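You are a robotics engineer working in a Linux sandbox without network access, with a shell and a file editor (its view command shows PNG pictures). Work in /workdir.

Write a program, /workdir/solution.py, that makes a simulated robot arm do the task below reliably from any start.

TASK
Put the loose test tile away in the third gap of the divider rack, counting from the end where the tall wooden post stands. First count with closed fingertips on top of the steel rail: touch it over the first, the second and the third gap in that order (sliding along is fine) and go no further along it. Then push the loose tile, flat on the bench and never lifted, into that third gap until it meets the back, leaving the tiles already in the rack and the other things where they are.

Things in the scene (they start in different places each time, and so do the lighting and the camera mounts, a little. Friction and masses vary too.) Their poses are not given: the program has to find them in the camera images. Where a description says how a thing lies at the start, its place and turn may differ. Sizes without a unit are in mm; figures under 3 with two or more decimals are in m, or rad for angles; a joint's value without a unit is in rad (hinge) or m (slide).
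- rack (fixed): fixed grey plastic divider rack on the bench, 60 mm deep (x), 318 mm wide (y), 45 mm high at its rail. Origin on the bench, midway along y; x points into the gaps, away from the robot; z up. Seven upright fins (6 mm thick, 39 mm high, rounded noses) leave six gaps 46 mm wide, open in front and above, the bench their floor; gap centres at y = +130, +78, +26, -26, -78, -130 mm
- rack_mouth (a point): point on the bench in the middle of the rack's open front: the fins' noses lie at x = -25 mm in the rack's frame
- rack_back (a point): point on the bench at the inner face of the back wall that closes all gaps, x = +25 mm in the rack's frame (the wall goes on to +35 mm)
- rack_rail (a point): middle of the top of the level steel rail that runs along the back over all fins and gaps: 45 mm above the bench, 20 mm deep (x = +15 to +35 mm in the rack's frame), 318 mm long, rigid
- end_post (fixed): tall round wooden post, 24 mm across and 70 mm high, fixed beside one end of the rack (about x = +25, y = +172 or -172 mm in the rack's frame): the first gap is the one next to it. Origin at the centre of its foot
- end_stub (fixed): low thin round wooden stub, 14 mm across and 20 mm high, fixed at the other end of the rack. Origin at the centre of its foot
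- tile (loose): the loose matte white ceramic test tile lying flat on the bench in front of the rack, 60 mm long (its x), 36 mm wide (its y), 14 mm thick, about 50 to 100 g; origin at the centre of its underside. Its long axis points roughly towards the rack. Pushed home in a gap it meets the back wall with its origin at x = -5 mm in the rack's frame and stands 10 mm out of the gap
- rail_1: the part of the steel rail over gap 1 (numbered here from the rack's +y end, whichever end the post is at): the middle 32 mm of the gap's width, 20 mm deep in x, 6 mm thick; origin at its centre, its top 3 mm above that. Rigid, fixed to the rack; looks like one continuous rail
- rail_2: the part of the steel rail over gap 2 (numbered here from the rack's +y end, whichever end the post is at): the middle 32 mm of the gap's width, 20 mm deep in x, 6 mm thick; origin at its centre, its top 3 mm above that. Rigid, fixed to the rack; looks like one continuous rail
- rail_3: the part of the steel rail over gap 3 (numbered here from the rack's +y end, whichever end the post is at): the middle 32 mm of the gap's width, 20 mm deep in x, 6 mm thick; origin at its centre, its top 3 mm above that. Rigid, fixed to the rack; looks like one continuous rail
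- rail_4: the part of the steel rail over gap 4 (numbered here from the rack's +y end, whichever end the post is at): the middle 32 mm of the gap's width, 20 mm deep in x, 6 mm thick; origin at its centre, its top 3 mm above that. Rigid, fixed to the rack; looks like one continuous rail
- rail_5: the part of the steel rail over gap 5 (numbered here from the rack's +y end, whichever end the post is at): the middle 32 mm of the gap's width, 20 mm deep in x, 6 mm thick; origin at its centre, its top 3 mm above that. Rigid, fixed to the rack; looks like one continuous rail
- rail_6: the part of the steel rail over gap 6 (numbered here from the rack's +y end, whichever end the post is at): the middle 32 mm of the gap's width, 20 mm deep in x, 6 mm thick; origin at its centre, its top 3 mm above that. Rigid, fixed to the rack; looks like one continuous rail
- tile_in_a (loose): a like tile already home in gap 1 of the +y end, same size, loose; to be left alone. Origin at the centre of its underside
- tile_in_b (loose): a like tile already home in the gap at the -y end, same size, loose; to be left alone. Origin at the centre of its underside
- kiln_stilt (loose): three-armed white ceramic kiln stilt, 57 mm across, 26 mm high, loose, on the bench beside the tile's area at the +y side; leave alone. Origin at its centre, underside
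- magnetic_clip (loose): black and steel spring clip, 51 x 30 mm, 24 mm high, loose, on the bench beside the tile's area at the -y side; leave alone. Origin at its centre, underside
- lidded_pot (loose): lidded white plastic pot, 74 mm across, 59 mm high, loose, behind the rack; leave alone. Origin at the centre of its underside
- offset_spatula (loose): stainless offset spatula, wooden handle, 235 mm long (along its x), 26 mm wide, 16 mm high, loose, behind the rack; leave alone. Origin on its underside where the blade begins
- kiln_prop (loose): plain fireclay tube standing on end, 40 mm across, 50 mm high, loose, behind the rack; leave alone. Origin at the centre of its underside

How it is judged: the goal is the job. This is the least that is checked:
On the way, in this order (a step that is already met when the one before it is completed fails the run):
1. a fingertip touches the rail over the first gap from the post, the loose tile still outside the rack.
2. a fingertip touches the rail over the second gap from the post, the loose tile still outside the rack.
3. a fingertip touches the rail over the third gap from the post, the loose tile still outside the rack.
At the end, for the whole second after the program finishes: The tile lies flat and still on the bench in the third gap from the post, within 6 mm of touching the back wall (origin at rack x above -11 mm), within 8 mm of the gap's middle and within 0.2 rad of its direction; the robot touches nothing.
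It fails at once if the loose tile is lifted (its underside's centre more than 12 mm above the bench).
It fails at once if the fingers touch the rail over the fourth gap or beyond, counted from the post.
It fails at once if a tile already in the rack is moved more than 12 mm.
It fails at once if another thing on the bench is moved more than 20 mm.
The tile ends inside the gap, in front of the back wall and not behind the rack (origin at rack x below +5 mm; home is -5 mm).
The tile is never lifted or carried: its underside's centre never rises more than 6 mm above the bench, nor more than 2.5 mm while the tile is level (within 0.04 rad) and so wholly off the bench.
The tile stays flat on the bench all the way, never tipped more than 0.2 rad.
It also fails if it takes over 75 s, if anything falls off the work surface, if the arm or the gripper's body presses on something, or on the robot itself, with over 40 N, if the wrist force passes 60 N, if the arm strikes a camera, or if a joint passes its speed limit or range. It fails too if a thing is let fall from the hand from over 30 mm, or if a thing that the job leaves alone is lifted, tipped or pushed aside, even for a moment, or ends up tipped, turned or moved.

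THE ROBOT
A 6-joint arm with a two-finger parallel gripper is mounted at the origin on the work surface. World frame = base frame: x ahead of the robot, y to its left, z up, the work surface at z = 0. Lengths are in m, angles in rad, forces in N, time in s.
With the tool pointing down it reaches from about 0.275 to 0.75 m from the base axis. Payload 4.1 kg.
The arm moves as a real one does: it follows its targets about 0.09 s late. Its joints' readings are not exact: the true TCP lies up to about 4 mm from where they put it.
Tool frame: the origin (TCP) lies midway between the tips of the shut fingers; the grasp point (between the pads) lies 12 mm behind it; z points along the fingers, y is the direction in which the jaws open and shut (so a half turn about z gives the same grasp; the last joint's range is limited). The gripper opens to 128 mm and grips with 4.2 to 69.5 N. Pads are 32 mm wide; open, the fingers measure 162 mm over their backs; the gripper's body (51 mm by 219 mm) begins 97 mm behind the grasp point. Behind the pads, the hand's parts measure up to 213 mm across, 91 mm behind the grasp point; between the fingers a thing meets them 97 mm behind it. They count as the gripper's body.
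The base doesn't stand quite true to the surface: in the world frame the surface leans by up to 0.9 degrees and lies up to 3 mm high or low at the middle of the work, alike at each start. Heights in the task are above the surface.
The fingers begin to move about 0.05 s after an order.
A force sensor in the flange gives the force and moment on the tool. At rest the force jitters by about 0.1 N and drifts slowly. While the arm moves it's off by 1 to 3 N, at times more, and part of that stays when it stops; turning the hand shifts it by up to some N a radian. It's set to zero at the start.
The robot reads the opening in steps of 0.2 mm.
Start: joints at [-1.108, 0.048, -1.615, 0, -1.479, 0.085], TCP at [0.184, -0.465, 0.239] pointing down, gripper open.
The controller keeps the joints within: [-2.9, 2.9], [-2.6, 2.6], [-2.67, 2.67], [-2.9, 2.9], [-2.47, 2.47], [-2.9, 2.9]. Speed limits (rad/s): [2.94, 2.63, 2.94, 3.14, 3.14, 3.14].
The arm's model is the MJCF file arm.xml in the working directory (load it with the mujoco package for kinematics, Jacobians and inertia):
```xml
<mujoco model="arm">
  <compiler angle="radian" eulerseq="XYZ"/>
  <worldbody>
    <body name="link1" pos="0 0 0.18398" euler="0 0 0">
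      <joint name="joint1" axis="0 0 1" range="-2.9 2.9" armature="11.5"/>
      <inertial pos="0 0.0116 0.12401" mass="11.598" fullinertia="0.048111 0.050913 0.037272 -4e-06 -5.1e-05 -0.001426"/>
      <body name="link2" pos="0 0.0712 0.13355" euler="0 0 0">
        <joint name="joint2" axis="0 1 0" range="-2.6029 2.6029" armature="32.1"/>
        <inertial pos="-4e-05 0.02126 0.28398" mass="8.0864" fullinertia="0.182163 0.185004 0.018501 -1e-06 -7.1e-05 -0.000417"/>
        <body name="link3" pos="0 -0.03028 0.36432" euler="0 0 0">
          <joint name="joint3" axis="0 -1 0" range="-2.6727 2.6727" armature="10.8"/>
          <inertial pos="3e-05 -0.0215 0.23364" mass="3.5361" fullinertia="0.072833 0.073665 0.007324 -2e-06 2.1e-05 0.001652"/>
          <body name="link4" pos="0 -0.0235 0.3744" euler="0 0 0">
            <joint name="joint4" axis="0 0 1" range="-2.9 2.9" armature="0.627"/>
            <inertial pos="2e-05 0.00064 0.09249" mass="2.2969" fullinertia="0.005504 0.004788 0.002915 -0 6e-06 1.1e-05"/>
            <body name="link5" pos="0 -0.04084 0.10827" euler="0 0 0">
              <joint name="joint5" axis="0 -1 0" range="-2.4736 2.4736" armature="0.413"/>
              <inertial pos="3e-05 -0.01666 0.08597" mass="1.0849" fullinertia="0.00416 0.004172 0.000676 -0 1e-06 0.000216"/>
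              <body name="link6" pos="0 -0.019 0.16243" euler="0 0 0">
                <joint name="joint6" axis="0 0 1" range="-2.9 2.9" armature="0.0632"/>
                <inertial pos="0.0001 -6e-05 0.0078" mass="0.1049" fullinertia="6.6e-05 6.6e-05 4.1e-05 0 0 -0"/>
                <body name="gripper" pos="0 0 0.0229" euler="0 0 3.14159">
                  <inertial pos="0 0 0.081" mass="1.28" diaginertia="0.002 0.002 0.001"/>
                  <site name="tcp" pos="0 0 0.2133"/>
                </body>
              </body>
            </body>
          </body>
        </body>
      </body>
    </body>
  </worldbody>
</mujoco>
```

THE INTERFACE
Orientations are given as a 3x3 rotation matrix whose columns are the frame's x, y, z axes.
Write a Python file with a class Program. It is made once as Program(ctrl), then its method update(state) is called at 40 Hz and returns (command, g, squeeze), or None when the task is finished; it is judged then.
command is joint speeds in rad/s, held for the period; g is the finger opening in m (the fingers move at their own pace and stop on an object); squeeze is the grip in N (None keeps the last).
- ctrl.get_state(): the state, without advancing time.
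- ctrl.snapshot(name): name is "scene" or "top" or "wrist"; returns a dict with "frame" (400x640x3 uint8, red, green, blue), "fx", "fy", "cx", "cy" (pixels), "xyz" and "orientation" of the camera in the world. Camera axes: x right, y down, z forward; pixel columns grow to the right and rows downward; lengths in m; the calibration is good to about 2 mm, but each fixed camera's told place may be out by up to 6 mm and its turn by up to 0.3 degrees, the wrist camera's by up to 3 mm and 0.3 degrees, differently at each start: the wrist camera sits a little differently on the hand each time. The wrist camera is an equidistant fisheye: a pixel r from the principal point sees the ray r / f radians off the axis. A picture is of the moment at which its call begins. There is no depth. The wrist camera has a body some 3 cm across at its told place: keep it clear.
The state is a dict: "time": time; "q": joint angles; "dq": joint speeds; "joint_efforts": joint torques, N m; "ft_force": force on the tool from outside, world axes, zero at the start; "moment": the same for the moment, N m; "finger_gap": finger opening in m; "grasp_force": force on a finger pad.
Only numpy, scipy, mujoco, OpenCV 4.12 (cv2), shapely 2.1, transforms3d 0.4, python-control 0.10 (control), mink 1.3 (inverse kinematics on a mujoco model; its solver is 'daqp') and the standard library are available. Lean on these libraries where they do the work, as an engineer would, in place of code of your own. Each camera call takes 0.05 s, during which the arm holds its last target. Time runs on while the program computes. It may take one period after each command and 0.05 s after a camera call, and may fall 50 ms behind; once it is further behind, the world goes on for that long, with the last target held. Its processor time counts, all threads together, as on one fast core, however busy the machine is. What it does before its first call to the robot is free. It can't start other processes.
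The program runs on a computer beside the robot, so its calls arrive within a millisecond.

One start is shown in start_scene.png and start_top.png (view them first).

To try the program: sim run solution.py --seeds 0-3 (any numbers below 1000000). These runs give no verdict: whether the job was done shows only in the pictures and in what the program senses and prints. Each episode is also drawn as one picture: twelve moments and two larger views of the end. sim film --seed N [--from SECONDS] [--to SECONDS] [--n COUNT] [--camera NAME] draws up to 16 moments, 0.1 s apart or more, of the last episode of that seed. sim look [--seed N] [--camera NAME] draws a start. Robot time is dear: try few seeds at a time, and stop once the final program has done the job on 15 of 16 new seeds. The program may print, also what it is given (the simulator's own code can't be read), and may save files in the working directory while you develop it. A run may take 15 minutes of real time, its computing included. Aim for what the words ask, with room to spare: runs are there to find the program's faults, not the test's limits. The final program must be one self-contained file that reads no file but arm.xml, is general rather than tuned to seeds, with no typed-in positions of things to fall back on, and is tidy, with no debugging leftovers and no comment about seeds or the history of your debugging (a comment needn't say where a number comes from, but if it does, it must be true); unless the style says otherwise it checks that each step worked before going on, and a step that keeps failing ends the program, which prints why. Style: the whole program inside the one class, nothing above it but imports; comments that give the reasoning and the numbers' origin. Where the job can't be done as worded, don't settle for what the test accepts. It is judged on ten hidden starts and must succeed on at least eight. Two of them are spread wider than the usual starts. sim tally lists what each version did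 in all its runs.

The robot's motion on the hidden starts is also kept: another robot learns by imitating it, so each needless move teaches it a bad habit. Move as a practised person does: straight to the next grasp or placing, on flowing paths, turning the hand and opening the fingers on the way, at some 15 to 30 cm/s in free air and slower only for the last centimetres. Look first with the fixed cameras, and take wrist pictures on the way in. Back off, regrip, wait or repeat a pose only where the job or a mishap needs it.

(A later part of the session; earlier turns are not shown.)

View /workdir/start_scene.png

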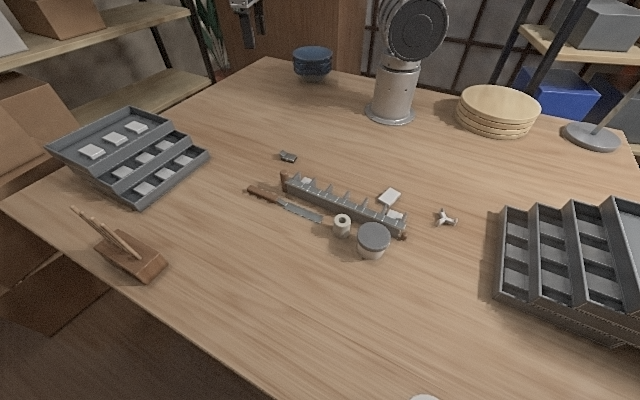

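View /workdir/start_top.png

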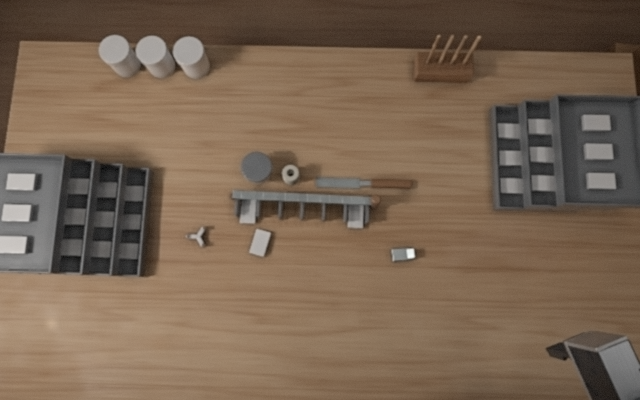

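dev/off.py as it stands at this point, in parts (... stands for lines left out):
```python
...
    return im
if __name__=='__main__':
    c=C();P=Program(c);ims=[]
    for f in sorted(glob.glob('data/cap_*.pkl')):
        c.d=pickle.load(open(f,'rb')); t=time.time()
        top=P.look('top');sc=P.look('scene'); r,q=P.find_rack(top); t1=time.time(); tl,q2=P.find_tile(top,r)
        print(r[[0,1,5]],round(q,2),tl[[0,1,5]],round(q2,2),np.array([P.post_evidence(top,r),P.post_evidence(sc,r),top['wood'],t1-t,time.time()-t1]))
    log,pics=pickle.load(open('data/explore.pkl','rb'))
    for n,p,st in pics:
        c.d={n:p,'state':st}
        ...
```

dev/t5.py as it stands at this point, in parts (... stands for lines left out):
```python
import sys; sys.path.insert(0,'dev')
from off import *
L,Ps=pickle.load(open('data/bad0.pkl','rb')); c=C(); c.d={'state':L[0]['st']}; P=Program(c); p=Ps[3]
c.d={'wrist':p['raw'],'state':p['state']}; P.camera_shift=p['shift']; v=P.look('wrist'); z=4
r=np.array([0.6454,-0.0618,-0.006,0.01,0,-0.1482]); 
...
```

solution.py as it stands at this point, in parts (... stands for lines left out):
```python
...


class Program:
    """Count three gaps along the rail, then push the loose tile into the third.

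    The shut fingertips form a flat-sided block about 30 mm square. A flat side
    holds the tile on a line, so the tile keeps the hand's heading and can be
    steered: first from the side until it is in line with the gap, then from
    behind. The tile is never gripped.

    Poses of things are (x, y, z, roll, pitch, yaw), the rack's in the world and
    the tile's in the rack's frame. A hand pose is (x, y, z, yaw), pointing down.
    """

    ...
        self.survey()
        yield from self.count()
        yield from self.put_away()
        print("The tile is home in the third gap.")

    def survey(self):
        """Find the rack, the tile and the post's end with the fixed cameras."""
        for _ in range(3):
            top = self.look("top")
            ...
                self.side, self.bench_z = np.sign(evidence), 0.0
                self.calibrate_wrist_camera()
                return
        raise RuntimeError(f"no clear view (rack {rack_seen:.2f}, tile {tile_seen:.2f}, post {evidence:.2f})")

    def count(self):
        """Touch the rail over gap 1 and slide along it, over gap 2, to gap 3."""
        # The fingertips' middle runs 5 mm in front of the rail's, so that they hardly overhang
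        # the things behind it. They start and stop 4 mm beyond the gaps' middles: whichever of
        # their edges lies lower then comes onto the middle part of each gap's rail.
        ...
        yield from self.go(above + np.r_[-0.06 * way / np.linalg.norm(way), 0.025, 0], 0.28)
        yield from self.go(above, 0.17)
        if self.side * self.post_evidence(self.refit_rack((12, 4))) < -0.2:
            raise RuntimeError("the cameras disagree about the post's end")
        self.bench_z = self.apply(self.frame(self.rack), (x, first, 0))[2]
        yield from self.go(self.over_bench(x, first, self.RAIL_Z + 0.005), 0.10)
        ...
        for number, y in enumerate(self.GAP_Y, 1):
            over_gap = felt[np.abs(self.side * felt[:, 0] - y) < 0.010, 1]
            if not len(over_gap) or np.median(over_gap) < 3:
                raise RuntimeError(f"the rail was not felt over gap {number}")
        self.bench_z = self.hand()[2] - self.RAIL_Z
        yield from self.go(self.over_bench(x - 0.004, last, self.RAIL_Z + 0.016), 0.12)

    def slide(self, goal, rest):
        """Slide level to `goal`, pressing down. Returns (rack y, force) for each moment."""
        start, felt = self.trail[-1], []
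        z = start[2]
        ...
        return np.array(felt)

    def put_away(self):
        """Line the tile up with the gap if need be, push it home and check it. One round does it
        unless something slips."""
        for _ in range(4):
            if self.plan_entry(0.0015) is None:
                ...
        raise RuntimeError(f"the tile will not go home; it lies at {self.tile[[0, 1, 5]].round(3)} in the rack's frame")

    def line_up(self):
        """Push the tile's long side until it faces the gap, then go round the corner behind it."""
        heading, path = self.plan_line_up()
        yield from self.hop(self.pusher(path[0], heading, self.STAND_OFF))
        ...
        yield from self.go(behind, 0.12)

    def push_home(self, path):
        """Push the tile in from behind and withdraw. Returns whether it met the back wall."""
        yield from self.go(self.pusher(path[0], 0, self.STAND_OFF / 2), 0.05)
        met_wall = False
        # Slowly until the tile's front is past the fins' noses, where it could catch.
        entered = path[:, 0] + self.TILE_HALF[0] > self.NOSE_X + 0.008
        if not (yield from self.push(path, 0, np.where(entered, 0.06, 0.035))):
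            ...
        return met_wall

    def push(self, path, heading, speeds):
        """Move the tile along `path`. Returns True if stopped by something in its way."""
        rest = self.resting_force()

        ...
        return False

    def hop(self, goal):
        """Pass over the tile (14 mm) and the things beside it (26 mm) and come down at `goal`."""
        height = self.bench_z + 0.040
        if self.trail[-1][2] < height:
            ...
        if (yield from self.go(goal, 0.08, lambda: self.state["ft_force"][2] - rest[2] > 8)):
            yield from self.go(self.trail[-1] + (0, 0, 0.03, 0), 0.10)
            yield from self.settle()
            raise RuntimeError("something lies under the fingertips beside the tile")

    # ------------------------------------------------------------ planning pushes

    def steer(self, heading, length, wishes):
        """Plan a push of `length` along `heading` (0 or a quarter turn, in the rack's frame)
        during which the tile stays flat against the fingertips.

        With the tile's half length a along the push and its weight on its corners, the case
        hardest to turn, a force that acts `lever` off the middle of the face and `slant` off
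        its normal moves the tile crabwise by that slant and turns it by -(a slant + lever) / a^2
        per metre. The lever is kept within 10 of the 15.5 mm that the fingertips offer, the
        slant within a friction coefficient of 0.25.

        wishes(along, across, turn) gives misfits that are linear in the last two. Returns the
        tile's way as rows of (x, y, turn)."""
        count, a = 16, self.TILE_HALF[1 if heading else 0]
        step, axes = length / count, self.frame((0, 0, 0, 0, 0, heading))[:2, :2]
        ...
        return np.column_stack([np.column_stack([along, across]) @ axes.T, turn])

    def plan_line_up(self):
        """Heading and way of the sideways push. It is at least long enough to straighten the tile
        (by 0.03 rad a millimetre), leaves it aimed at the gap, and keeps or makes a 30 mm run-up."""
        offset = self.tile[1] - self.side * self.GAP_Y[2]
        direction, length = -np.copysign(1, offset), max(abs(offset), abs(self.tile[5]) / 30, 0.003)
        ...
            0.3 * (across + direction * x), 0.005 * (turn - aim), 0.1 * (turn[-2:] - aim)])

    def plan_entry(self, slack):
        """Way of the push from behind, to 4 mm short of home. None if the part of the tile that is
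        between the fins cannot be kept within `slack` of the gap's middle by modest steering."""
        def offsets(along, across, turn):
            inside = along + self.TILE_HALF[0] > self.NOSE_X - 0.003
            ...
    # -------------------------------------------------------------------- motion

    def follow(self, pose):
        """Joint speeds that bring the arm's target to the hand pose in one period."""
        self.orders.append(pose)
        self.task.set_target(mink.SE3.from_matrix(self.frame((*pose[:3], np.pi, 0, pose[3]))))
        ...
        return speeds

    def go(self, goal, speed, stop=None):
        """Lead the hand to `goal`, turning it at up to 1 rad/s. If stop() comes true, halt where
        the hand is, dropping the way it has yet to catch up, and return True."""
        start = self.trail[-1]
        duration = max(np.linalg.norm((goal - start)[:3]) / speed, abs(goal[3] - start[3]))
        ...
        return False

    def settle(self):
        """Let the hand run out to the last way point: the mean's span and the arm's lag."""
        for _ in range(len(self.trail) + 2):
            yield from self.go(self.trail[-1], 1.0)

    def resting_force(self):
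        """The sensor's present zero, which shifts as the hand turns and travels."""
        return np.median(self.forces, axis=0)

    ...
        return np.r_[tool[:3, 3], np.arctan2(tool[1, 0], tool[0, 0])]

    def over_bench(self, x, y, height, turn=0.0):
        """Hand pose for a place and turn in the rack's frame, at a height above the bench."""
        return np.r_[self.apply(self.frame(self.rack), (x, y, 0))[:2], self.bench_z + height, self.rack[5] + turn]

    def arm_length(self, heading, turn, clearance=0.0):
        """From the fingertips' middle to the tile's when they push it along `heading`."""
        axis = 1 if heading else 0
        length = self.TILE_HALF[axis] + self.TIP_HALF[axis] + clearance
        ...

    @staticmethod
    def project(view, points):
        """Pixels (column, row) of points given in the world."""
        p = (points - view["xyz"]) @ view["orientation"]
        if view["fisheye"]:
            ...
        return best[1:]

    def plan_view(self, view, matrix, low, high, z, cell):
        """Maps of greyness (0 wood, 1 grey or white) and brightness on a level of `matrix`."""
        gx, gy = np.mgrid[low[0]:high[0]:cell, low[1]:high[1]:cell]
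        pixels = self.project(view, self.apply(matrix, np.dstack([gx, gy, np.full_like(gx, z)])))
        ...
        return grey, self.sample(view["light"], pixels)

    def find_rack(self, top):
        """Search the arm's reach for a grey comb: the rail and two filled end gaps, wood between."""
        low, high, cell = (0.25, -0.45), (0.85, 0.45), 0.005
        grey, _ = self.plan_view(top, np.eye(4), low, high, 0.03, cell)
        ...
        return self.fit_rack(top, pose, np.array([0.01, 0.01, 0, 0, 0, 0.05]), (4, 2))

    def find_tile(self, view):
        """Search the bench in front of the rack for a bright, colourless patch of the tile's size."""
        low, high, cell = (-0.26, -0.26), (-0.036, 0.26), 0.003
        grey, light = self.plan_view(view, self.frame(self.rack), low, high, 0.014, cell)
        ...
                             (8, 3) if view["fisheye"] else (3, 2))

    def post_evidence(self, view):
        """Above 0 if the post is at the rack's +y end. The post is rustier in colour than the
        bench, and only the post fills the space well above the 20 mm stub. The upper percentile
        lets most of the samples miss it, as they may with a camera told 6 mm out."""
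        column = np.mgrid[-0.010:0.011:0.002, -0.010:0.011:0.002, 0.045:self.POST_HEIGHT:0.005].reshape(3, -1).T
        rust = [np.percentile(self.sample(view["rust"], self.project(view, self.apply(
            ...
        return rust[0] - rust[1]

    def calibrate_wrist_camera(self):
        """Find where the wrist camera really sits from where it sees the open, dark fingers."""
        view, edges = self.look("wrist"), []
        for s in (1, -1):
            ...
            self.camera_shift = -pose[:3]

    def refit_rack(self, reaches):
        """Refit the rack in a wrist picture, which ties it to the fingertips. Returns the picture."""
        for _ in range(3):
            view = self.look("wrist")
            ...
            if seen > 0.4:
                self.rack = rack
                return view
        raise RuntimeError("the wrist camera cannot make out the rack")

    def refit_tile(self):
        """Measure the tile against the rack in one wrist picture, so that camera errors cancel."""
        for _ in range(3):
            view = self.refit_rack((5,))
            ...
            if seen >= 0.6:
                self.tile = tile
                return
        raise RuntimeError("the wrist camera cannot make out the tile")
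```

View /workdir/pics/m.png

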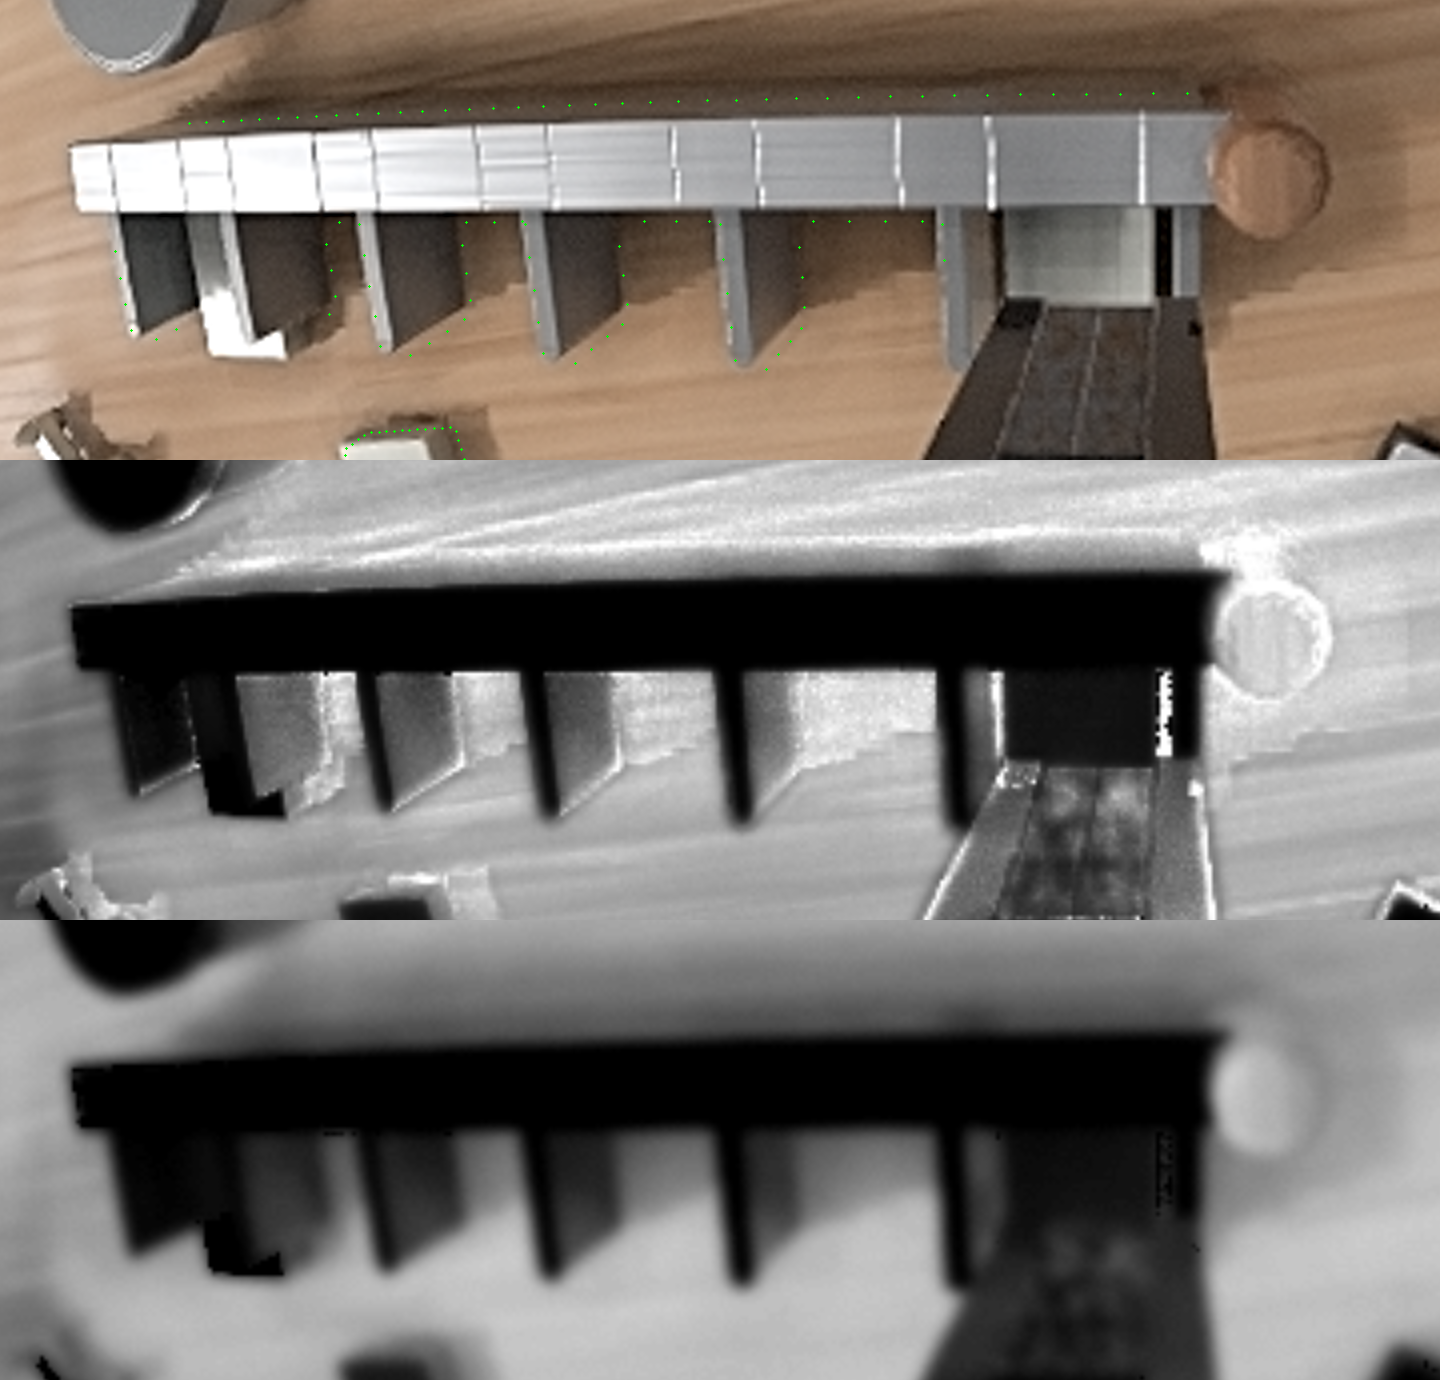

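```bash
cd /workdir; cat > solution.py <<'E'
from collections import deque

import cv2
import mink
import mujoco
import numpy as np
from scipy.ndimage import gaussian_filter1d, map_coordinates
from scipy.optimize import least_squares, lsq_linear
from scipy.spatial.transform import Rotation


class Program:
    """Count three gaps along the rail, then push the loose tile into the third.

    The shut fingertips form a flat-sided block about 32 mm square. A flat side bears on the tile
    along a line, so the tile keeps the hand's heading and can be steered: first from the side
    until it is in line with the gap, then from behind. The tile is never gripped.

    A pose is (x, y, z, turn about z): the rack's and the downward hand's in the world, the
    tile's in the rack's frame. Each step is a generator that yields joint speeds.
    """

    DT = 0.025

    # Sizes from the task description.
    GAP_Y = (0.130, 0.078, 0.026)       # gaps 1, 2 and 3, on the post's side
    NOSE_X, HOME_X, RAIL_Z = -0.025, -0.005, 0.045
    POST_X, POST_Y, POST_HEIGHT = 0.025, 0.172, 0.070
    TILE_HALF, TILE_Z = np.array([0.030, 0.018]), 0.014

    # Edges of top faces as (from, to, height), the face on the left. Only top faces are used:
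    # upright ones mirror the wood. Edges beside the racked tiles and the posts are left out.
    TILE_EDGES = [((0.030, -0.018), (0.030, 0.018), 0.014), ((0.030, 0.018), (-0.030, 0.018), 0.014),
                  ((-0.030, 0.018), (-0.030, -0.018), 0.014), ((-0.030, -0.018), (0.030, -0.018), 0.014)]
    RACK_EDGES = ([((0.035, -0.150), (0.035, 0.150), 0.045)]
                  + [((0.015, y + 0.018), (0.015, y - 0.018), 0.045) for y in (-0.078, -0.026, 0.026, 0.078)]
                  + [((0.008, y + 0.003), (-0.020, y + 0.003), 0.039) for y in (-0.104, -0.052, 0, 0.052)]
                  + [((-0.020, y - 0.003), (0.008, y - 0.003), 0.039) for y in (-0.052, 0, 0.052, 0.104)])

    # Boxes (lowest corner, highest corner) that can hide an edge: the fins and rail in the rack's
    # frame; the shut fingers, with 3 mm to spare, and the gripper's body in the tool frame.
    RACK_BOXES = np.array([[(0.013, -0.159, 0), (0.035, 0.159, 0.045)]]
                          + [[(-0.026, 0.052 * i - 0.004, 0), (0.025, 0.052 * i + 0.004, 0.039)] for i in range(-3, 4)])
    HAND_BOXES = np.array([[(-0.019, -0.021, -0.110), (0.019, 0.021, 0.001)],
                           [(-0.026, -0.110, -0.190), (0.026, 0.110, -0.108)]])

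    # Half size of the shut fingertips: in x half the given pad width, in y a finger's thickness
    # as measured in wrist pictures.
    TIP_HALF = np.array([0.016, 0.0155])
    # Fingertips above the bench when pushing. The bench's lean can make this 3 mm more or less,
    # which still clears the bench and still meets the 14 mm tile.
    PUSH_Z = 0.006
    STAND_OFF = 0.008       # from fingertips to tile before a push: several times the vision error
    PRESS = 8.0             # N on the rail: well over the force sensor's 3 N error in motion

    def __init__(self, ctrl):
        model = mujoco.MjModel.from_xml_path("arm.xml")
        self.sensed, self.ordered = mink.Configuration(model), mink.Configuration(model)
        self.task = mink.FrameTask("tcp", "site", position_cost=1.0, orientation_cost=0.3)
        self.limits = [mink.ConfigurationLimit(model),      # 2 rad/s: well under every joint's limit
                       mink.VelocityLimit(model, {f"joint{i}": 2.0 for i in range(1, 7)})]
        self.ctrl, self.state = ctrl, ctrl.get_state()
        self.ordered.update(self.state["q"])
        # The hand follows a 0.3 s weighted mean of the way points, which rounds corners and
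        # ramps speeds, so that one move flows into the next.
        self.weights = np.hanning(14)[1:-1] / np.hanning(14).sum()
        self.trail = deque([self.hand()] * len(self.weights), maxlen=len(self.weights))
        self.orders = deque([self.hand()], maxlen=5)        # the oldest is 0.1 s old: the arm's lag
        self.forces = deque([self.state["ft_force"]], maxlen=8)
        self.camera_shift = np.zeros(3)     # true less told place of the wrist camera, tool frame
        self.rack = self.tile = self.side = self.bench_z = None
        self.steps = self.job()

    def update(self, state):
        self.state = state
        self.forces.append(state["ft_force"])
        speeds = next(self.steps, None)
        return None if speeds is None else (speeds, 0.0, 20.0)      # the fingers stay shut throughout

    # ------------------------------------------------------------------- the job

    def job(self):
        try:
            self.survey()
            yield from self.count()
            yield from self.put_away()
            print("The tile is home in the third gap.")
        except RuntimeError as reason:
            print("Stopped:", reason)
            clear = self.trail[-1].copy()
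            clear[2] = max(clear[2], self.POST_HEIGHT)
            yield from self.go(clear, 0.10)
        yield from self.settle()

    def survey(self):
        """Find the rack, the tile and the post's end with the fixed cameras."""
        for _ in range(3):
            top = self.look("top")
            self.rack, rack_seen = self.find_rack(top)
            self.tile, tile_seen = self.find_tile(top)
            evidence = self.post_evidence(top) + self.post_evidence(self.look("scene"))
            if rack_seen > 0.5 and tile_seen > 0.6 and abs(evidence) > 0.2:
                self.side, self.bench_z = np.sign(evidence), 0.0
                self.calibrate_wrist_camera()
                return
        raise RuntimeError(f"no clear view (rack {rack_seen:.2f}, tile {tile_seen:.2f}, post {evidence:.2f})")

    def count(self):
        """Touch the rail over gap 1 and slide along it, over gap 2, to gap 3."""
        # The fingertips' middle runs 5 mm in front of the rail's, so that they hardly overhang
        # the things behind it. They start and stop 4 mm beyond the gaps' middles: whichever of
        # their edges lies lower then comes onto the middle part of each gap's rail.
        x, first, last = 0.020, self.side * (self.GAP_Y[0] + 0.004), self.side * (self.GAP_Y[2] - 0.004)
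        # Until the wrist camera has had its say, keep above the post and 10 mm further from it.
        above = self.over_bench(x, first - self.side * 0.010, self.POST_HEIGHT + 0.015)
        way = (above - self.trail[-1])[:2]
        yield from self.go(above + np.r_[-0.06 * way / np.linalg.norm(way), 0.025, 0], 0.28)
        yield from self.go(above, 0.17)
        if self.side * self.post_evidence(self.refit_rack(0.018)) < -0.2:
            raise RuntimeError("the cameras disagree about the post's end")
        self.bench_z = self.rack[2]

        rest = self.resting_force()

        def touching():
            return self.state["ft_force"][2] - rest[2] > 3.5

        # The arm gives about 1 mm for 20 N, so the last millimetres are slow.
        if not ((yield from self.go(self.over_bench(x, first, self.RAIL_Z + 0.005), 0.09, touching))
                or (yield from self.go(self.over_bench(x, first, self.RAIL_Z - 0.010), 0.010, touching))):
            raise RuntimeError("the rail was not found over the first gap")
        if self.hand()[2] > self.bench_z + self.RAIL_Z + 0.010:
            raise RuntimeError("the fingertips met something above the rail")
        felt = yield from self.slide(self.over_bench(x, last, 0), rest[2])
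        for number, y in enumerate(self.GAP_Y, 1):
            over_gap = felt[np.abs(self.side * felt[:, 0] - y) < 0.010, 1]
            if not len(over_gap) or np.median(over_gap) < 3:
                raise RuntimeError(f"the rail was not felt over gap {number}")
        self.bench_z = self.hand()[2] - self.RAIL_Z
        yield from self.go(self.over_bench(x - 0.004, last, self.RAIL_Z + 0.016), 0.12)

    def slide(self, goal, rest):
        """Slide level to `goal`, pressing down. Returns (rack y, force) for each moment."""
        start, felt = self.trail[-1], []
        z = start[2]
        duration = np.hypot(*(goal - start)[:2]) / 0.06
        for t in np.arange(-0.1, duration + 0.1, self.DT):      # 0.1 s either way for the arm's lag
            force = self.state["ft_force"][2] - rest
            felt.append((self.in_rack(self.hand())[1], force))
            # 0.3 mm/s for each N too much: at 20 N/mm this settles in 0.17 s, about twice the lag.
            z += np.clip(0.0003 * (force - self.PRESS), -0.01, 0.01) * self.DT
            pose = start + (goal - start) * (1 - np.cos(np.pi * np.clip(t / duration, 0, 1))) / 2
            pose[2] = z
            self.trail.extend([pose] * len(self.trail))
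            yield self.follow(pose)
        return np.array(felt)

    def put_away(self):
        """Line the tile up with the gap if need be, push it home and check it. One round does it
        unless something slips."""
        for _ in range(4):
            if self.plan_entry(0.0015) is None:
                yield from self.line_up()
            else:
                yield from self.hop(self.pusher(self.tile, 0, self.STAND_OFF))
            self.refit_tile()
            path = self.plan_entry(0.003)       # of the 5 mm that the gap leaves on either side
            if path is None:
                continue
            met_wall = yield from self.push_home(path)
            self.refit_tile()
            error = np.abs(self.tile - (self.HOME_X, self.side * self.GAP_Y[2], 0, 0))
            if met_wall and error[0] < 0.004 and error[1] < 0.007 and error[3] < 0.15:
                return
        raise RuntimeError(f"the tile will not go home; its pose in the rack's frame is {self.tile.round(3)}")

    def line_up(self):
        """Push the tile's long side until it faces the gap, then go round the corner behind it."""
        heading, path = self.plan_line_up()
        yield from self.hop(self.pusher(path[0], heading, self.STAND_OFF))
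        yield from self.push(path, heading, np.full(len(path), 0.09))
        yield from self.settle()
        self.tile = self.pushed_tile(heading)
        beside, behind = (self.pusher(self.tile, h, self.STAND_OFF) for h in (heading, 0))
        middle = self.over_bench(*self.tile[:2], self.PUSH_Z, self.tile[3])
        yield from self.go(beside, 0.08)
        yield from self.go(beside + behind - middle, 0.15)
        yield from self.go(behind, 0.12)

    def push_home(self, path):
        """Push the tile in from behind and withdraw. Returns whether it met the back wall."""
        yield from self.go(self.pusher(path[0], 0, self.STAND_OFF / 2), 0.05)
        met_wall = False
        # Slowly until the tile's front is past the fins' noses, where it could catch.
        entered = path[:, 0] + self.TILE_HALF[0] > self.NOSE_X + 0.008
        if not (yield from self.push(path, 0, np.where(entered, 0.06, 0.035))):
            ahead, rest = self.frame(self.rack)[:3, 0], self.resting_force()
            beyond = np.array([self.HOME_X + 0.008, path[-1, 1], 0, 0])
            met_wall = yield from self.go(self.pusher(beyond, 0), 0.012,        # sliding takes under 1 N
                                          lambda: (rest - self.state["ft_force"]) @ ahead > 4)
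        self.tile = self.pushed_tile(0)
        # Straight back first: rising while still touching would drag the tile's end up.
        yield from self.go(self.pusher(self.tile, 0, 0.010), 0.06)
        yield from self.go(self.pusher(self.tile, 0, 0.030) + (0, 0, 0.04, 0), 0.15)
        return met_wall

    def push(self, path, heading, speeds):
        """Move the tile along `path`. Returns True if stopped by something in its way."""
        rest = self.resting_force()

        def blocked():
            return np.linalg.norm(self.state["ft_force"] - rest) > 9

        for pose, speed in zip(path, np.r_[0.04, speeds[1:]]):      # meet the tile gently
            if (yield from self.go(self.pusher(pose, heading), speed, blocked)):
                return True
        return False

    def hop(self, goal):
        """Pass over the tile (14 mm) and the things beside it (26 mm) and come down at `goal`."""
        height = self.bench_z + 0.040
        if self.trail[-1][2] < height:
            yield from self.go(np.r_[self.trail[-1][:2], height, self.trail[-1][3]], 0.15)
        yield from self.go(np.r_[goal[:2], height, goal[3]], 0.20)
        rest = self.resting_force()
        if (yield from self.go(goal, 0.08, lambda: self.state["ft_force"][2] - rest[2] > 8)):
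            raise RuntimeError("something lies under the fingertips beside the tile")

    # ------------------------------------------------------------ planning pushes

    def steer(self, heading, length, wishes):
        """Plan a push of `length` along `heading` (0 or a quarter turn, in the rack's frame)
        during which the tile stays flat against the fingertips.

        With the tile's half length a along the push and its weight on its corners, the case
        hardest to turn, a force that acts `lever` off the middle of the face and `slant` off
        its normal moves the tile crabwise by that slant and turns it by -(a slant + lever) / a^2
        per metre. The lever is kept within 10 of the 15.5 mm that the fingertips offer, the
        slant within a friction coefficient of 0.25.

        wishes(along, across, turn) gives misfits that are linear in the last two. Returns the
        tile's poses on the way."""
        count, a = 16, self.TILE_HALF[1 if heading else 0]
        step, axes = length / count, self.frame((0, 0, 0, heading))[:2, :2]
        along, across = self.tile[:2] @ axes
        along = along + step * np.arange(count + 1)

        def roll_out(u):
            slant, lever = 0.25 * u[:count], 0.010 * u[count:]
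            turn = self.tile[3] - np.r_[0, np.cumsum(a * slant + lever)] * step / a ** 2
            return along, across + np.r_[0, np.cumsum((turn[1:] + turn[:-1]) / 2 + slant)] * step, turn

        def misfit(u):      # the last terms favour gentle and steady steering
            return np.r_[wishes(*roll_out(u)), 5e-4 * u, 1e-3 * np.diff(u.reshape(2, -1)).ravel()]

        idle = misfit(np.zeros(2 * count))
        effect = np.column_stack([misfit(u) - idle for u in np.eye(2 * count)])
        along, across, turn = roll_out(lsq_linear(effect, -idle, (-1, 1), method="bvls").x)
        return np.column_stack([np.column_stack([along, across]) @ axes.T, np.zeros(count + 1), turn])

    def plan_line_up(self):
        """Heading and way of the sideways push. It is at least long enough to straighten the tile
        (by 0.03 rad a millimetre), leaves it aimed at the gap, and keeps or makes a 30 mm run-up."""
        offset = self.tile[1] - self.side * self.GAP_Y[2]
        direction, length = -np.copysign(1, offset), max(abs(offset), abs(self.tile[3]) / 30, 0.003)
        aim = -(offset + direction * length) / (2 * self.TILE_HALF[0])
        x = min(self.tile[0], self.NOSE_X - self.TILE_HALF[0] - 0.030)
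        heading = direction * np.pi / 2
        return heading, self.steer(heading, length, lambda along, across, turn: np.r_[
            0.3 * (across + direction * x), 0.005 * (turn - aim), 0.1 * (turn[-2:] - aim)])

    def plan_entry(self, slack):
        """Way of the push from behind, to 4 mm short of home. None if the part of the tile that is
        between the fins cannot be kept within `slack` of the gap's middle by modest steering."""
        def offsets(along, across, turn):
            inside = along + self.TILE_HALF[0] > self.NOSE_X - 0.003
            across = across - self.side * self.GAP_Y[2]
            return np.r_[(across + self.TILE_HALF[0] * turn)[inside],
                         (across + (self.NOSE_X - along) * turn)[inside]]

        path = self.steer(0, max(self.HOME_X - 0.004 - self.tile[0], 0.001),
                          lambda along, across, turn: np.r_[offsets(along, across, turn), 0.05 * turn[-2:]])
        if self.tile[0] + self.TILE_HALF[0] > self.NOSE_X + 0.005:      # entered: the fins guide it
            slack = 0.010
        modest = abs(self.tile[1] - self.side * self.GAP_Y[2]) < 4 * slack
        return path if modest and np.abs(offsets(*path.T[[0, 1, 3]])).max() < slack else None

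    # -------------------------------------------------------------------- motion

    def follow(self, pose):
        """Joint speeds that bring the arm's target to the hand pose in one period."""
        self.orders.append(pose)
        self.task.set_target(mink.SE3.from_matrix(self.frame(pose) @ np.diag([1.0, -1, -1, 1])))
        speeds = mink.solve_ik(self.ordered, [self.task], self.DT, "daqp", 1e-6, limits=self.limits)
        self.ordered.integrate_inplace(speeds, self.DT)
        return speeds

    def go(self, goal, speed, stop=None):
        """Lead the hand to `goal`, turning it at up to 1 rad/s. If stop() comes true, halt where
        the hand is, dropping the way it has yet to catch up, and return True."""
        start = self.trail[-1]
        duration = max(np.linalg.norm((goal - start)[:3]) / speed, abs(goal[3] - start[3]))
        count = max(round(duration / self.DT), 1)
        for i in range(1, count + 1):
            if stop and stop():
                self.trail.extend([self.orders[0]] * len(self.trail))
                return True
            self.trail.append(start + (goal - start) * i / count)
            yield self.follow(self.weights @ np.array(self.trail))
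        return False

    def settle(self):
        """Let the hand run out to the last way point: the mean's span and the arm's lag."""
        for _ in range(len(self.trail) + 2):
            yield from self.go(self.trail[-1], 1.0)

    def resting_force(self):
        """The sensor's present zero, which shifts as the hand turns and travels."""
        return np.median(self.forces, axis=0)

    # ------------------------------------------------------------------ geometry

    @staticmethod
    def frame(pose):
        matrix = np.eye(4)
        matrix[:3, :3] = Rotation.from_rotvec((0, 0, pose[3])).as_matrix()
        matrix[:3, 3] = pose[:3]
        return matrix

    @staticmethod
    def apply(matrix, points):
        return np.asarray(points) @ matrix[:3, :3].T + matrix[:3, 3]

    def tool_frame(self, q):
        self.sensed.update(q)
        return self.sensed.get_transform_frame_to_world("tcp", "site").as_matrix()

    def hand(self):
        tool = self.tool_frame(self.state["q"])
        return np.r_[tool[:3, 3], np.arctan2(tool[1, 0], tool[0, 0])]

    def in_rack(self, pose):
        return np.r_[self.apply(np.linalg.inv(self.frame(self.rack)), pose[:3]), pose[3] - self.rack[3]]

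    def over_bench(self, x, y, height, turn=0.0):
        """Hand pose for a place and turn in the rack's frame, at a height above the bench."""
        return np.r_[self.apply(self.frame(self.rack), (x, y, 0))[:2], self.bench_z + height, self.rack[3] + turn]

    def tip_to_tile(self, heading, turn, clearance=0.0):
        """From the fingertips' middle to the tile's when they push it along `heading`."""
        length = (self.TILE_HALF + self.TIP_HALF)[1 if heading else 0] + clearance
        return length * np.array([np.cos(heading + turn), np.sin(heading + turn)])

    def pusher(self, tile, heading, clearance=0.0):
        """Hand pose that pushes a tile at this pose along `heading`."""
        return self.over_bench(*(tile[:2] - self.tip_to_tile(heading, tile[3], clearance)), self.PUSH_Z, tile[3])

    def pushed_tile(self, heading):
        """Where the tile should be, if the hand is now pushing it along `heading`."""
        hand = self.in_rack(self.hand())
        return np.r_[hand[:2] + self.tip_to_tile(heading, hand[3]), 0, hand[3]]

    # -------------------------------------------------------------------- vision

    def look(self, name):
        """A picture with maps of its brightness and colour, each 1 on the bench, which fills most
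        of the picture's middle. Wood is red in light and shadow alike; rack and tiles are not."""
        tool = self.tool_frame(self.ctrl.get_state()["q"])
        view = dict(self.ctrl.snapshot(name), wrist=name == "wrist", tool=tool)
        red, green, blue = cv2.split(view["frame"].astype(np.float32))
        light = red + green + blue + 10
        for key, image in (("light", light), ("red", (red - blue) / light), ("rust", (red - green) / light)):
            view[key] = image / np.median(image[40:280:4, 120:520:4])
        if view["wrist"]:
            view["xyz"] = view["xyz"] + tool[:3, :3] @ self.camera_shift
        return view

    @staticmethod
    def project(view, points):
        """Pixels (column, row) of points given in the world."""
        p = (points - view["xyz"]) @ view["orientation"]
        if view["wrist"]:
            off_axis = np.hypot(p[..., 0], p[..., 1]) + 1e-12
            scale = np.arctan2(off_axis, p[..., 2]) / off_axis
        else:
            scale = 1 / p[..., 2]
        return p[..., :2] * scale[..., None] * (view["fx"], view["fy"]) + (view["cx"], view["cy"])

    @staticmethod
    def sample(image, pixels):
        return map_coordinates(image, [pixels[..., 1], pixels[..., 0]], order=1, mode="nearest")

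    def hidden(self, view, points, matrix, boxes):
        """Whether one of the boxes lies between the camera and each point (slab test)."""
        inverse = np.linalg.inv(matrix)
        eye = self.apply(inverse, view["xyz"])
        t = (boxes - eye) / (self.apply(inverse, points) - eye + 1e-12)[:, None, None, :]
        enter, leave = t.min(axis=2).max(axis=2), t.max(axis=2).min(axis=2)
        return ((enter < leave) & (enter < 1) & (leave > 0)).any(axis=1)

    def edge_marks(self, view, edges, matrix, spacing):
        """Marks along the edges that are in the picture and not behind the hand. A mark is three
        vectors in the thing's frame: its place, the edge's direction and the way outwards."""
        marks = []
        for start, end, z in edges:
            start, way = np.r_[start, z], np.r_[np.subtract(end, start), 0]
            length = np.linalg.norm(way)
            along = way / length
            marks += [(start + s * along, along, (along[1], -along[0], 0))      # corners blur: skip 2 mm
                      for s in np.linspace(0.002, length - 0.002, int(length / spacing))]
        marks = np.array(marks)
        points = self.apply(matrix, marks[:, 0])
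        pixels = self.project(view, points)
        keep = ((pixels > 5) & (pixels < np.array(view["red"].shape[::-1]) - 5)).all(axis=1)
        if view["wrist"]:
            keep &= ~self.hidden(view, points, view["tool"], self.HAND_BOXES)
        return marks[keep]

    def fit(self, view, image, marks, parent, pose, spread, reaches):
        """Adjust a pose in the frame `parent` until the marks lie where `image` rises outwards.

        spread is how far each number of the pose may plausibly be out (0 holds it); reaches are
        the search ranges, in pixels, of successive passes. Returns the pose and the share of the
        marks that ended within a pixel of an edge."""
        if len(marks) < 12:
            return pose, 0.0
        moves = np.diag(spread)[np.flatnonzero(spread)]
        points, along, out = marks.transpose(1, 0, 2)

        def pixels(x, shift=0):
            return self.project(view, self.apply(parent @ self.frame(pose + x @ moves), points + shift))

        x = np.zeros(len(moves))
        for reach in reaches:
            here = pixels(x)
            normals = (pixels(x, 0.001 * along) - here)[:, ::-1] * (1, -1)
            normals *= (np.sign(((pixels(x, 0.001 * out) - here) * normals).sum(axis=1))
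                        / np.linalg.norm(normals, axis=1))[:, None]
            offsets = np.arange(-reach - 1, reach + 1.1, 0.25)
            profiles = self.sample(image, here[:, None] + offsets[:, None] * normals[:, None])
            rise = gaussian_filter1d(profiles, 4, axis=1, order=1) * 4      # per pixel, blurred by one
            best = offsets[rise.argmax(axis=1)]
            found = (rise.max(axis=1) > 0.04) & (np.abs(best) <= reach)     # steeper than wood grain
            edges = here + best[:, None] * normals

            def misfit(x):
                return ((pixels(x) - edges) * normals).sum(axis=1)[found]

            # The loss discounts other things' edges; the rows of x hold ill-seen numbers in place.
            x = least_squares(lambda x: np.r_[misfit(x), x], x, loss="soft_l1", f_scale=0.7, max_nfev=6).x
        return pose + x @ moves, (np.abs(misfit(x)) < 1).sum() / len(marks)

    def nudge(self, view, marks, parent, pose, span):
        """Shift a pose, by up to `span` each way, to where it is greyest just inside the marks and
        reddest just outside. Taking all marks at once, this is not misled by a neighbouring edge."""
        steps = np.arange(-span, span + 0.001, 0.002)
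        shifts = np.array([(x, y, 0) for x in steps for y in steps])
        score = 0
        for sign in (1, -1):
            points = self.apply(self.frame(pose), marks[::2, 0] + sign * 0.002 * marks[::2, 2]) + shifts[:, None]
            redness = self.sample(view["red"], self.project(view, self.apply(parent, points)))
            score = score + sign * np.clip(redness, 0, 0.8).sum(axis=1)
        return pose + np.r_[shifts[np.argmax(score)], 0]

    def fit_rack(self, view, pose, span):
        marks = self.edge_marks(view, self.RACK_EDGES, self.frame(pose), 0.005)
        # From 1.2 m the top camera cannot tell the rack's height; the wrist camera can.
        spread = (0.01, 0.01, 0.004 * view["wrist"], 0.03)
        return self.fit(view, view["red"], marks, np.eye(4), self.nudge(view, marks, np.eye(4), pose, span),
                        spread, (4, 2) if view["wrist"] else (2, 2))

    def fit_tile(self, view, pose):
        rack = self.frame(self.rack)
        matrix = rack @ self.frame(pose)
        marks = self.edge_marks(view, self.TILE_EDGES, matrix, 0.002)
        marks = marks[~self.hidden(view, self.apply(matrix, marks[:, 0]), rack, self.RACK_BOXES)]
        return self.fit(view, view["red"], marks, rack, self.nudge(view, marks, rack, pose, 0.008),
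                        (0.01, 0.01, 0, 0.2), (6, 2) if view["wrist"] else (2, 2))

    def plan_view(self, view, matrix, low, high, z, cell):
        """Maps of greyness (0 wood, 1 grey or white) and brightness on a level of `matrix`."""
        gx, gy = np.mgrid[low[0]:high[0]:cell, low[1]:high[1]:cell]
        pixels = self.project(view, self.apply(matrix, np.dstack([gx, gy, np.full_like(gx, z)])))
        return np.clip((0.85 - self.sample(view["red"], pixels)) / 0.4, 0, 1), self.sample(view["light"], pixels)

    @staticmethod
    def search(image, cell, rectangles, turns):
        """Best pose of a shape, given as (low, high, +1 or -1) rectangles, in a map whose first
        axis is x. The place counts from the map's first cell."""
        radius = max(np.hypot(*corner) for low, high, _ in rectangles for corner in (low, high))
        half = int(radius / cell) + 1
        gx, gy = np.mgrid[-half:half + 1, -half:half + 1] * cell
        matches = []
        for turn in turns:
            x, y = gx * np.cos(turn) + gy * np.sin(turn), gy * np.cos(turn) - gx * np.sin(turn)
            shape = np.zeros(x.shape)
            for low, high, sign in rectangles:
                shape[(x > low[0]) & (x < high[0]) & (y > low[1]) & (y < high[1])] = sign
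            kernel = (shape > 0) / (shape > 0).sum() - (shape < 0) / (shape < 0).sum()
            _, score, _, (column, row) = cv2.minMaxLoc(cv2.filter2D(image, -1, kernel, borderType=cv2.BORDER_CONSTANT))
            matches.append((score, row * cell, column * cell, 0, turn))
        return np.array(max(matches)[1:])

    def find_rack(self, top):
        """Search the arm's reach for a grey comb: the rail and two filled end gaps, wood between."""
        low, high, cell = (0.25, -0.45), (0.85, 0.45), 0.005
        grey, _ = self.plan_view(top, np.eye(4), low, high, 0.04, cell)
        comb = [((-0.050, -0.175), (0.047, 0.175), -1), ((0.015, -0.159), (0.037, 0.159), 1),
                ((-0.032, -0.159), (0.020, -0.101), 1), ((-0.032, 0.101), (0.020, 0.159), 1)]
        return self.fit_rack(top, self.search(grey, cell, comb, np.arange(-0.8, 0.81, 0.04)) + (*low, 0, 0), 0.008)

    def find_tile(self, view):
        """Search the bench in front of the rack for a bright, colourless patch of the tile's size."""
        low, high, cell = (-0.26, -0.26), (-0.036, 0.26), 0.003
        grey, light = self.plan_view(view, self.frame(self.rack), low, high, self.TILE_Z, cell)
        patch = [(-self.TILE_HALF - 0.008, self.TILE_HALF + 0.008, -1), (-self.TILE_HALF, self.TILE_HALF, 1)]
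        pose = self.search(grey * np.minimum(light, 1.3), cell, patch, np.arange(-0.9, 0.91, 0.15))
        return self.fit_tile(view, pose + (*low, 0, 0))

    def post_evidence(self, view):
        """Above 0 if the post is at the rack's +y end. The post is rustier in colour than the
        bench, and only the post fills the space well above the 20 mm stub. The upper percentile
        lets most of the samples miss it, as they may with a camera told 6 mm out."""
        column = np.mgrid[-0.010:0.011:0.002, -0.010:0.011:0.002, 0.045:self.POST_HEIGHT:0.005].reshape(3, -1).T
        rust = [np.percentile(self.sample(view["rust"], self.project(view, self.apply(
            self.frame(self.rack), column + (self.POST_X, side * self.POST_Y, 0)))), 85) for side in (1, -1)]
        return rust[0] - rust[1]

    def calibrate_wrist_camera(self):
        """Find where the wrist camera really sits from where it sees the open, dark fingers."""
        view, marks = self.look("wrist"), []
        inner, (x, y) = self.state["finger_gap"] / 2, self.TIP_HALF
        for s in (1, -1):
            # As measured in wrist pictures: a finger's back slopes by 0.03, and its pad, 9 mm
            # thick, stands 1.2 mm behind its front.
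            marks += [[(x, s * (inner + y + 0.03 * h), -h), (0, 0, 1), (0, s, 0)]
                      for h in np.arange(0.002, 0.04, 0.003)]
            marks += [[(x - 0.0012 * (u < 0.009), s * (inner + u), 0), (0, 1, 0), (1, 0, 0)]
                      for u in (0.002, 0.003, 0.004, 0.005, 0.006, 0.007, 0.011, 0.012, 0.013)]
        pose, seen = self.fit(view, view["light"], np.array(marks), view["tool"], np.zeros(4),
                              (0.004, 0.004, 0.004, 0), (9, 3))
        if seen > 0.7:      # otherwise the told place, good to 3 mm, has to do
            self.camera_shift = -pose[:3]

    def refit_rack(self, span):
        """Refit the rack in a wrist picture, which ties it to the fingertips. Returns the picture."""
        for _ in range(3):
            view = self.look("wrist")
            rack, seen = self.fit_rack(view, self.rack, span)
            # Bench, joints and camera together can put the height out by some 12 mm, not more.
            if seen > 0.5 and abs(rack[2]) < 0.015:
                self.rack = rack
                return view
        raise RuntimeError("the wrist camera cannot make out the rack")

    def refit_tile(self):
        """Measure the tile against the rack in one wrist picture, so that camera errors cancel."""
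        for _ in range(3):
            view = self.refit_rack(0.004)
            tile, seen = self.fit_tile(view, self.tile)
            if seen < 0.6:      # not where the push should have left it
                tile, seen = self.find_tile(view)
            if seen >= 0.6:
                self.tile = tile
                return
        raise RuntimeError("the wrist camera cannot make out the tile")
E
cat > dev/off.py <<'E'
import sys,pickle,glob,time,cv2,os,numpy as np
sys.path.insert(0,'.'); from solution import Program
np.set_printoptions(precision=4,suppress=True,linewidth=160)
cv2.setNumThreads(1)
class C:
    def snapshot(s,n): return s.d[n]
    def get_state(s): return s.d['state']
def draw(P,v,rack,tile,z=3):
    im=cv2.resize(v['frame'][...,::-1],None,fx=z,fy=z,interpolation=cv2.INTER_CUBIC)
    R=P.frame(rack)
    for M,b,sp in((R,P.RACK_EDGES,.005),(R@P.frame(tile),P.TILE_EDGES,.003)):
        for p in P.project(v,P.apply(M,P.edge_marks(v,b,M,sp)[:,0])): cv2.circle(im,tuple(int(x) for x in (p+.5)*z),1,(0,255,0),-1)
    return im
if __name__=='__main__':
    c=C();Ps=[]
    for f in sorted(glob.glob('data/cap_*.pkl')):
        c.d=pickle.load(open(f,'rb')); P=Program(c); t=time.time(); P.survey(); t=time.time()-t; top=P.look('top')
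        print(P.rack,round(P.find_rack(top)[1],2),P.tile,round(P.find_tile(top)[1],2),P.side,P.camera_shift*1e3,round(t,3)); Ps.append(P)
    P=Ps[3]; r0=P.rack.copy(); t0=P.tile.copy()
    log,pics=pickle.load(open('data/explore.pkl','rb')); b=pickle.load(open('data/bad0.pkl','rb'))[1][3]
    for n,p,st in pics+[('wrist',b['raw'],b['state'])]:
        c.d={n:p,'state':st}
        if n=='wrist':
            t=time.time();v=P.look(n); P.rack,q=P.fit_rack(v,r0,.018);t1=time.time(); t2,q2=P.fit_tile(v,t0); t3=time.time()
            rs=np.array([P.fit_rack(v,r0+np.random.uniform(-1,1,4)*[.008,.008,.004,.015],.018)[0] for _ in range(20)])
            print(P.rack,round(q,2),t2,round(q2,2),round(t1-t,3),round(t3-t1,3),np.ptp(rs,axis=0))
E
OMP_NUM_THREADS=1 python dev/off.py
```

```text
[ 0.6356 -0.0033  0.      0.1247] 0.75 [-0.0847 -0.0378  0.     -0.0881] 1.0 1.0 [ 2.5175  1.4094 -0.1301] 0.091
[ 0.5738 -0.0131  0.     -0.1259] 0.87 [-0.089  -0.0159  0.     -0.0555] 1.0 1.0 [ 3.366  -0.7082 -1.0181] 0.088
[0.6422 0.0471 0.     0.0229] 0.88 [-0.0833 -0.0158  0.      0.1121] 1.0 1.0 [ 1.0762 -0.6951  1.0038] 0.086
[ 0.6498 -0.0608  0.     -0.149 ] 0.85 [-0.0917  0.0778  0.      0.1121] 1.0 -1.0 [ 2.8592 -1.5948  0.8401] 0.087
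[ 0.5652 -0.0121  0.     -0.0771] 0.84 [-0.0874 -0.0154  0.      0.2109] 1.0 1.0 [-0.9956 -1.1578 -1.6287] 0.088
[ 0.5131  0.07    0.     -0.0344] 0.83 [-0.0803 -0.1076  0.      0.1604] 1.0 1.0 [ 1.5678 -1.4208  1.0807] 0.087
[ 0.6433 -0.0664  0.     -0.0842] 0.84 [-0.0866 -0.0547  0.      0.0007] 1.0 -1.0 [ 1.4903 -0.117   0.2033] 0.087
[ 0.5574 -0.0088  0.     -0.1322] 0.88 [-0.0837 -0.0154  0.      0.253 ] 1.0 -1.0 [ 0.6767 -0.902  -2.639 ] 0.093
[ 0.6433 -0.0619 -0.0074 -0.1422] 0.85 [-0.0904  0.0799  0.      0.1011] 0.99 0.014 0.005 [0.0009 0.0004 0.0013 0.0087]
[ 0.6424 -0.0624 -0.0072 -0.1386] 0.85 [-0.0894  0.0795  0.      0.1006] 0.93 0.012 0.005 [0.0007 0.0002 0.0007 0.0052]
[ 0.644  -0.0643 -0.0079 -0.167 ] 0.58 [-0.0936  0.0784  0.      0.1308] 0.88 0.01 0.005 [0.0084 0.0178 0.0207 0.0098]
[ 0.6473 -0.0615 -0.0034 -0.1559] 0.55 [-0.0935  0.0775  0.      0.1096] 0.98 0.01 0.004 [0.0005 0.0012 0.0031 0.0013]
[ 0.6472 -0.061  -0.0019 -0.1444] 0.45 [-0.0921  0.0781  0.      0.109 ] 1.0 0.01 0.005 [0.0007 0.0011 0.0036 0.0023]
[ 0.6486 -0.0626 -0.0042 -0.1446] 0.98 [-0.0915  0.0796  0.      0.1255] 1.0 0.01 0.005 [0.0001 0.0012 0.0016 0.0002]
```

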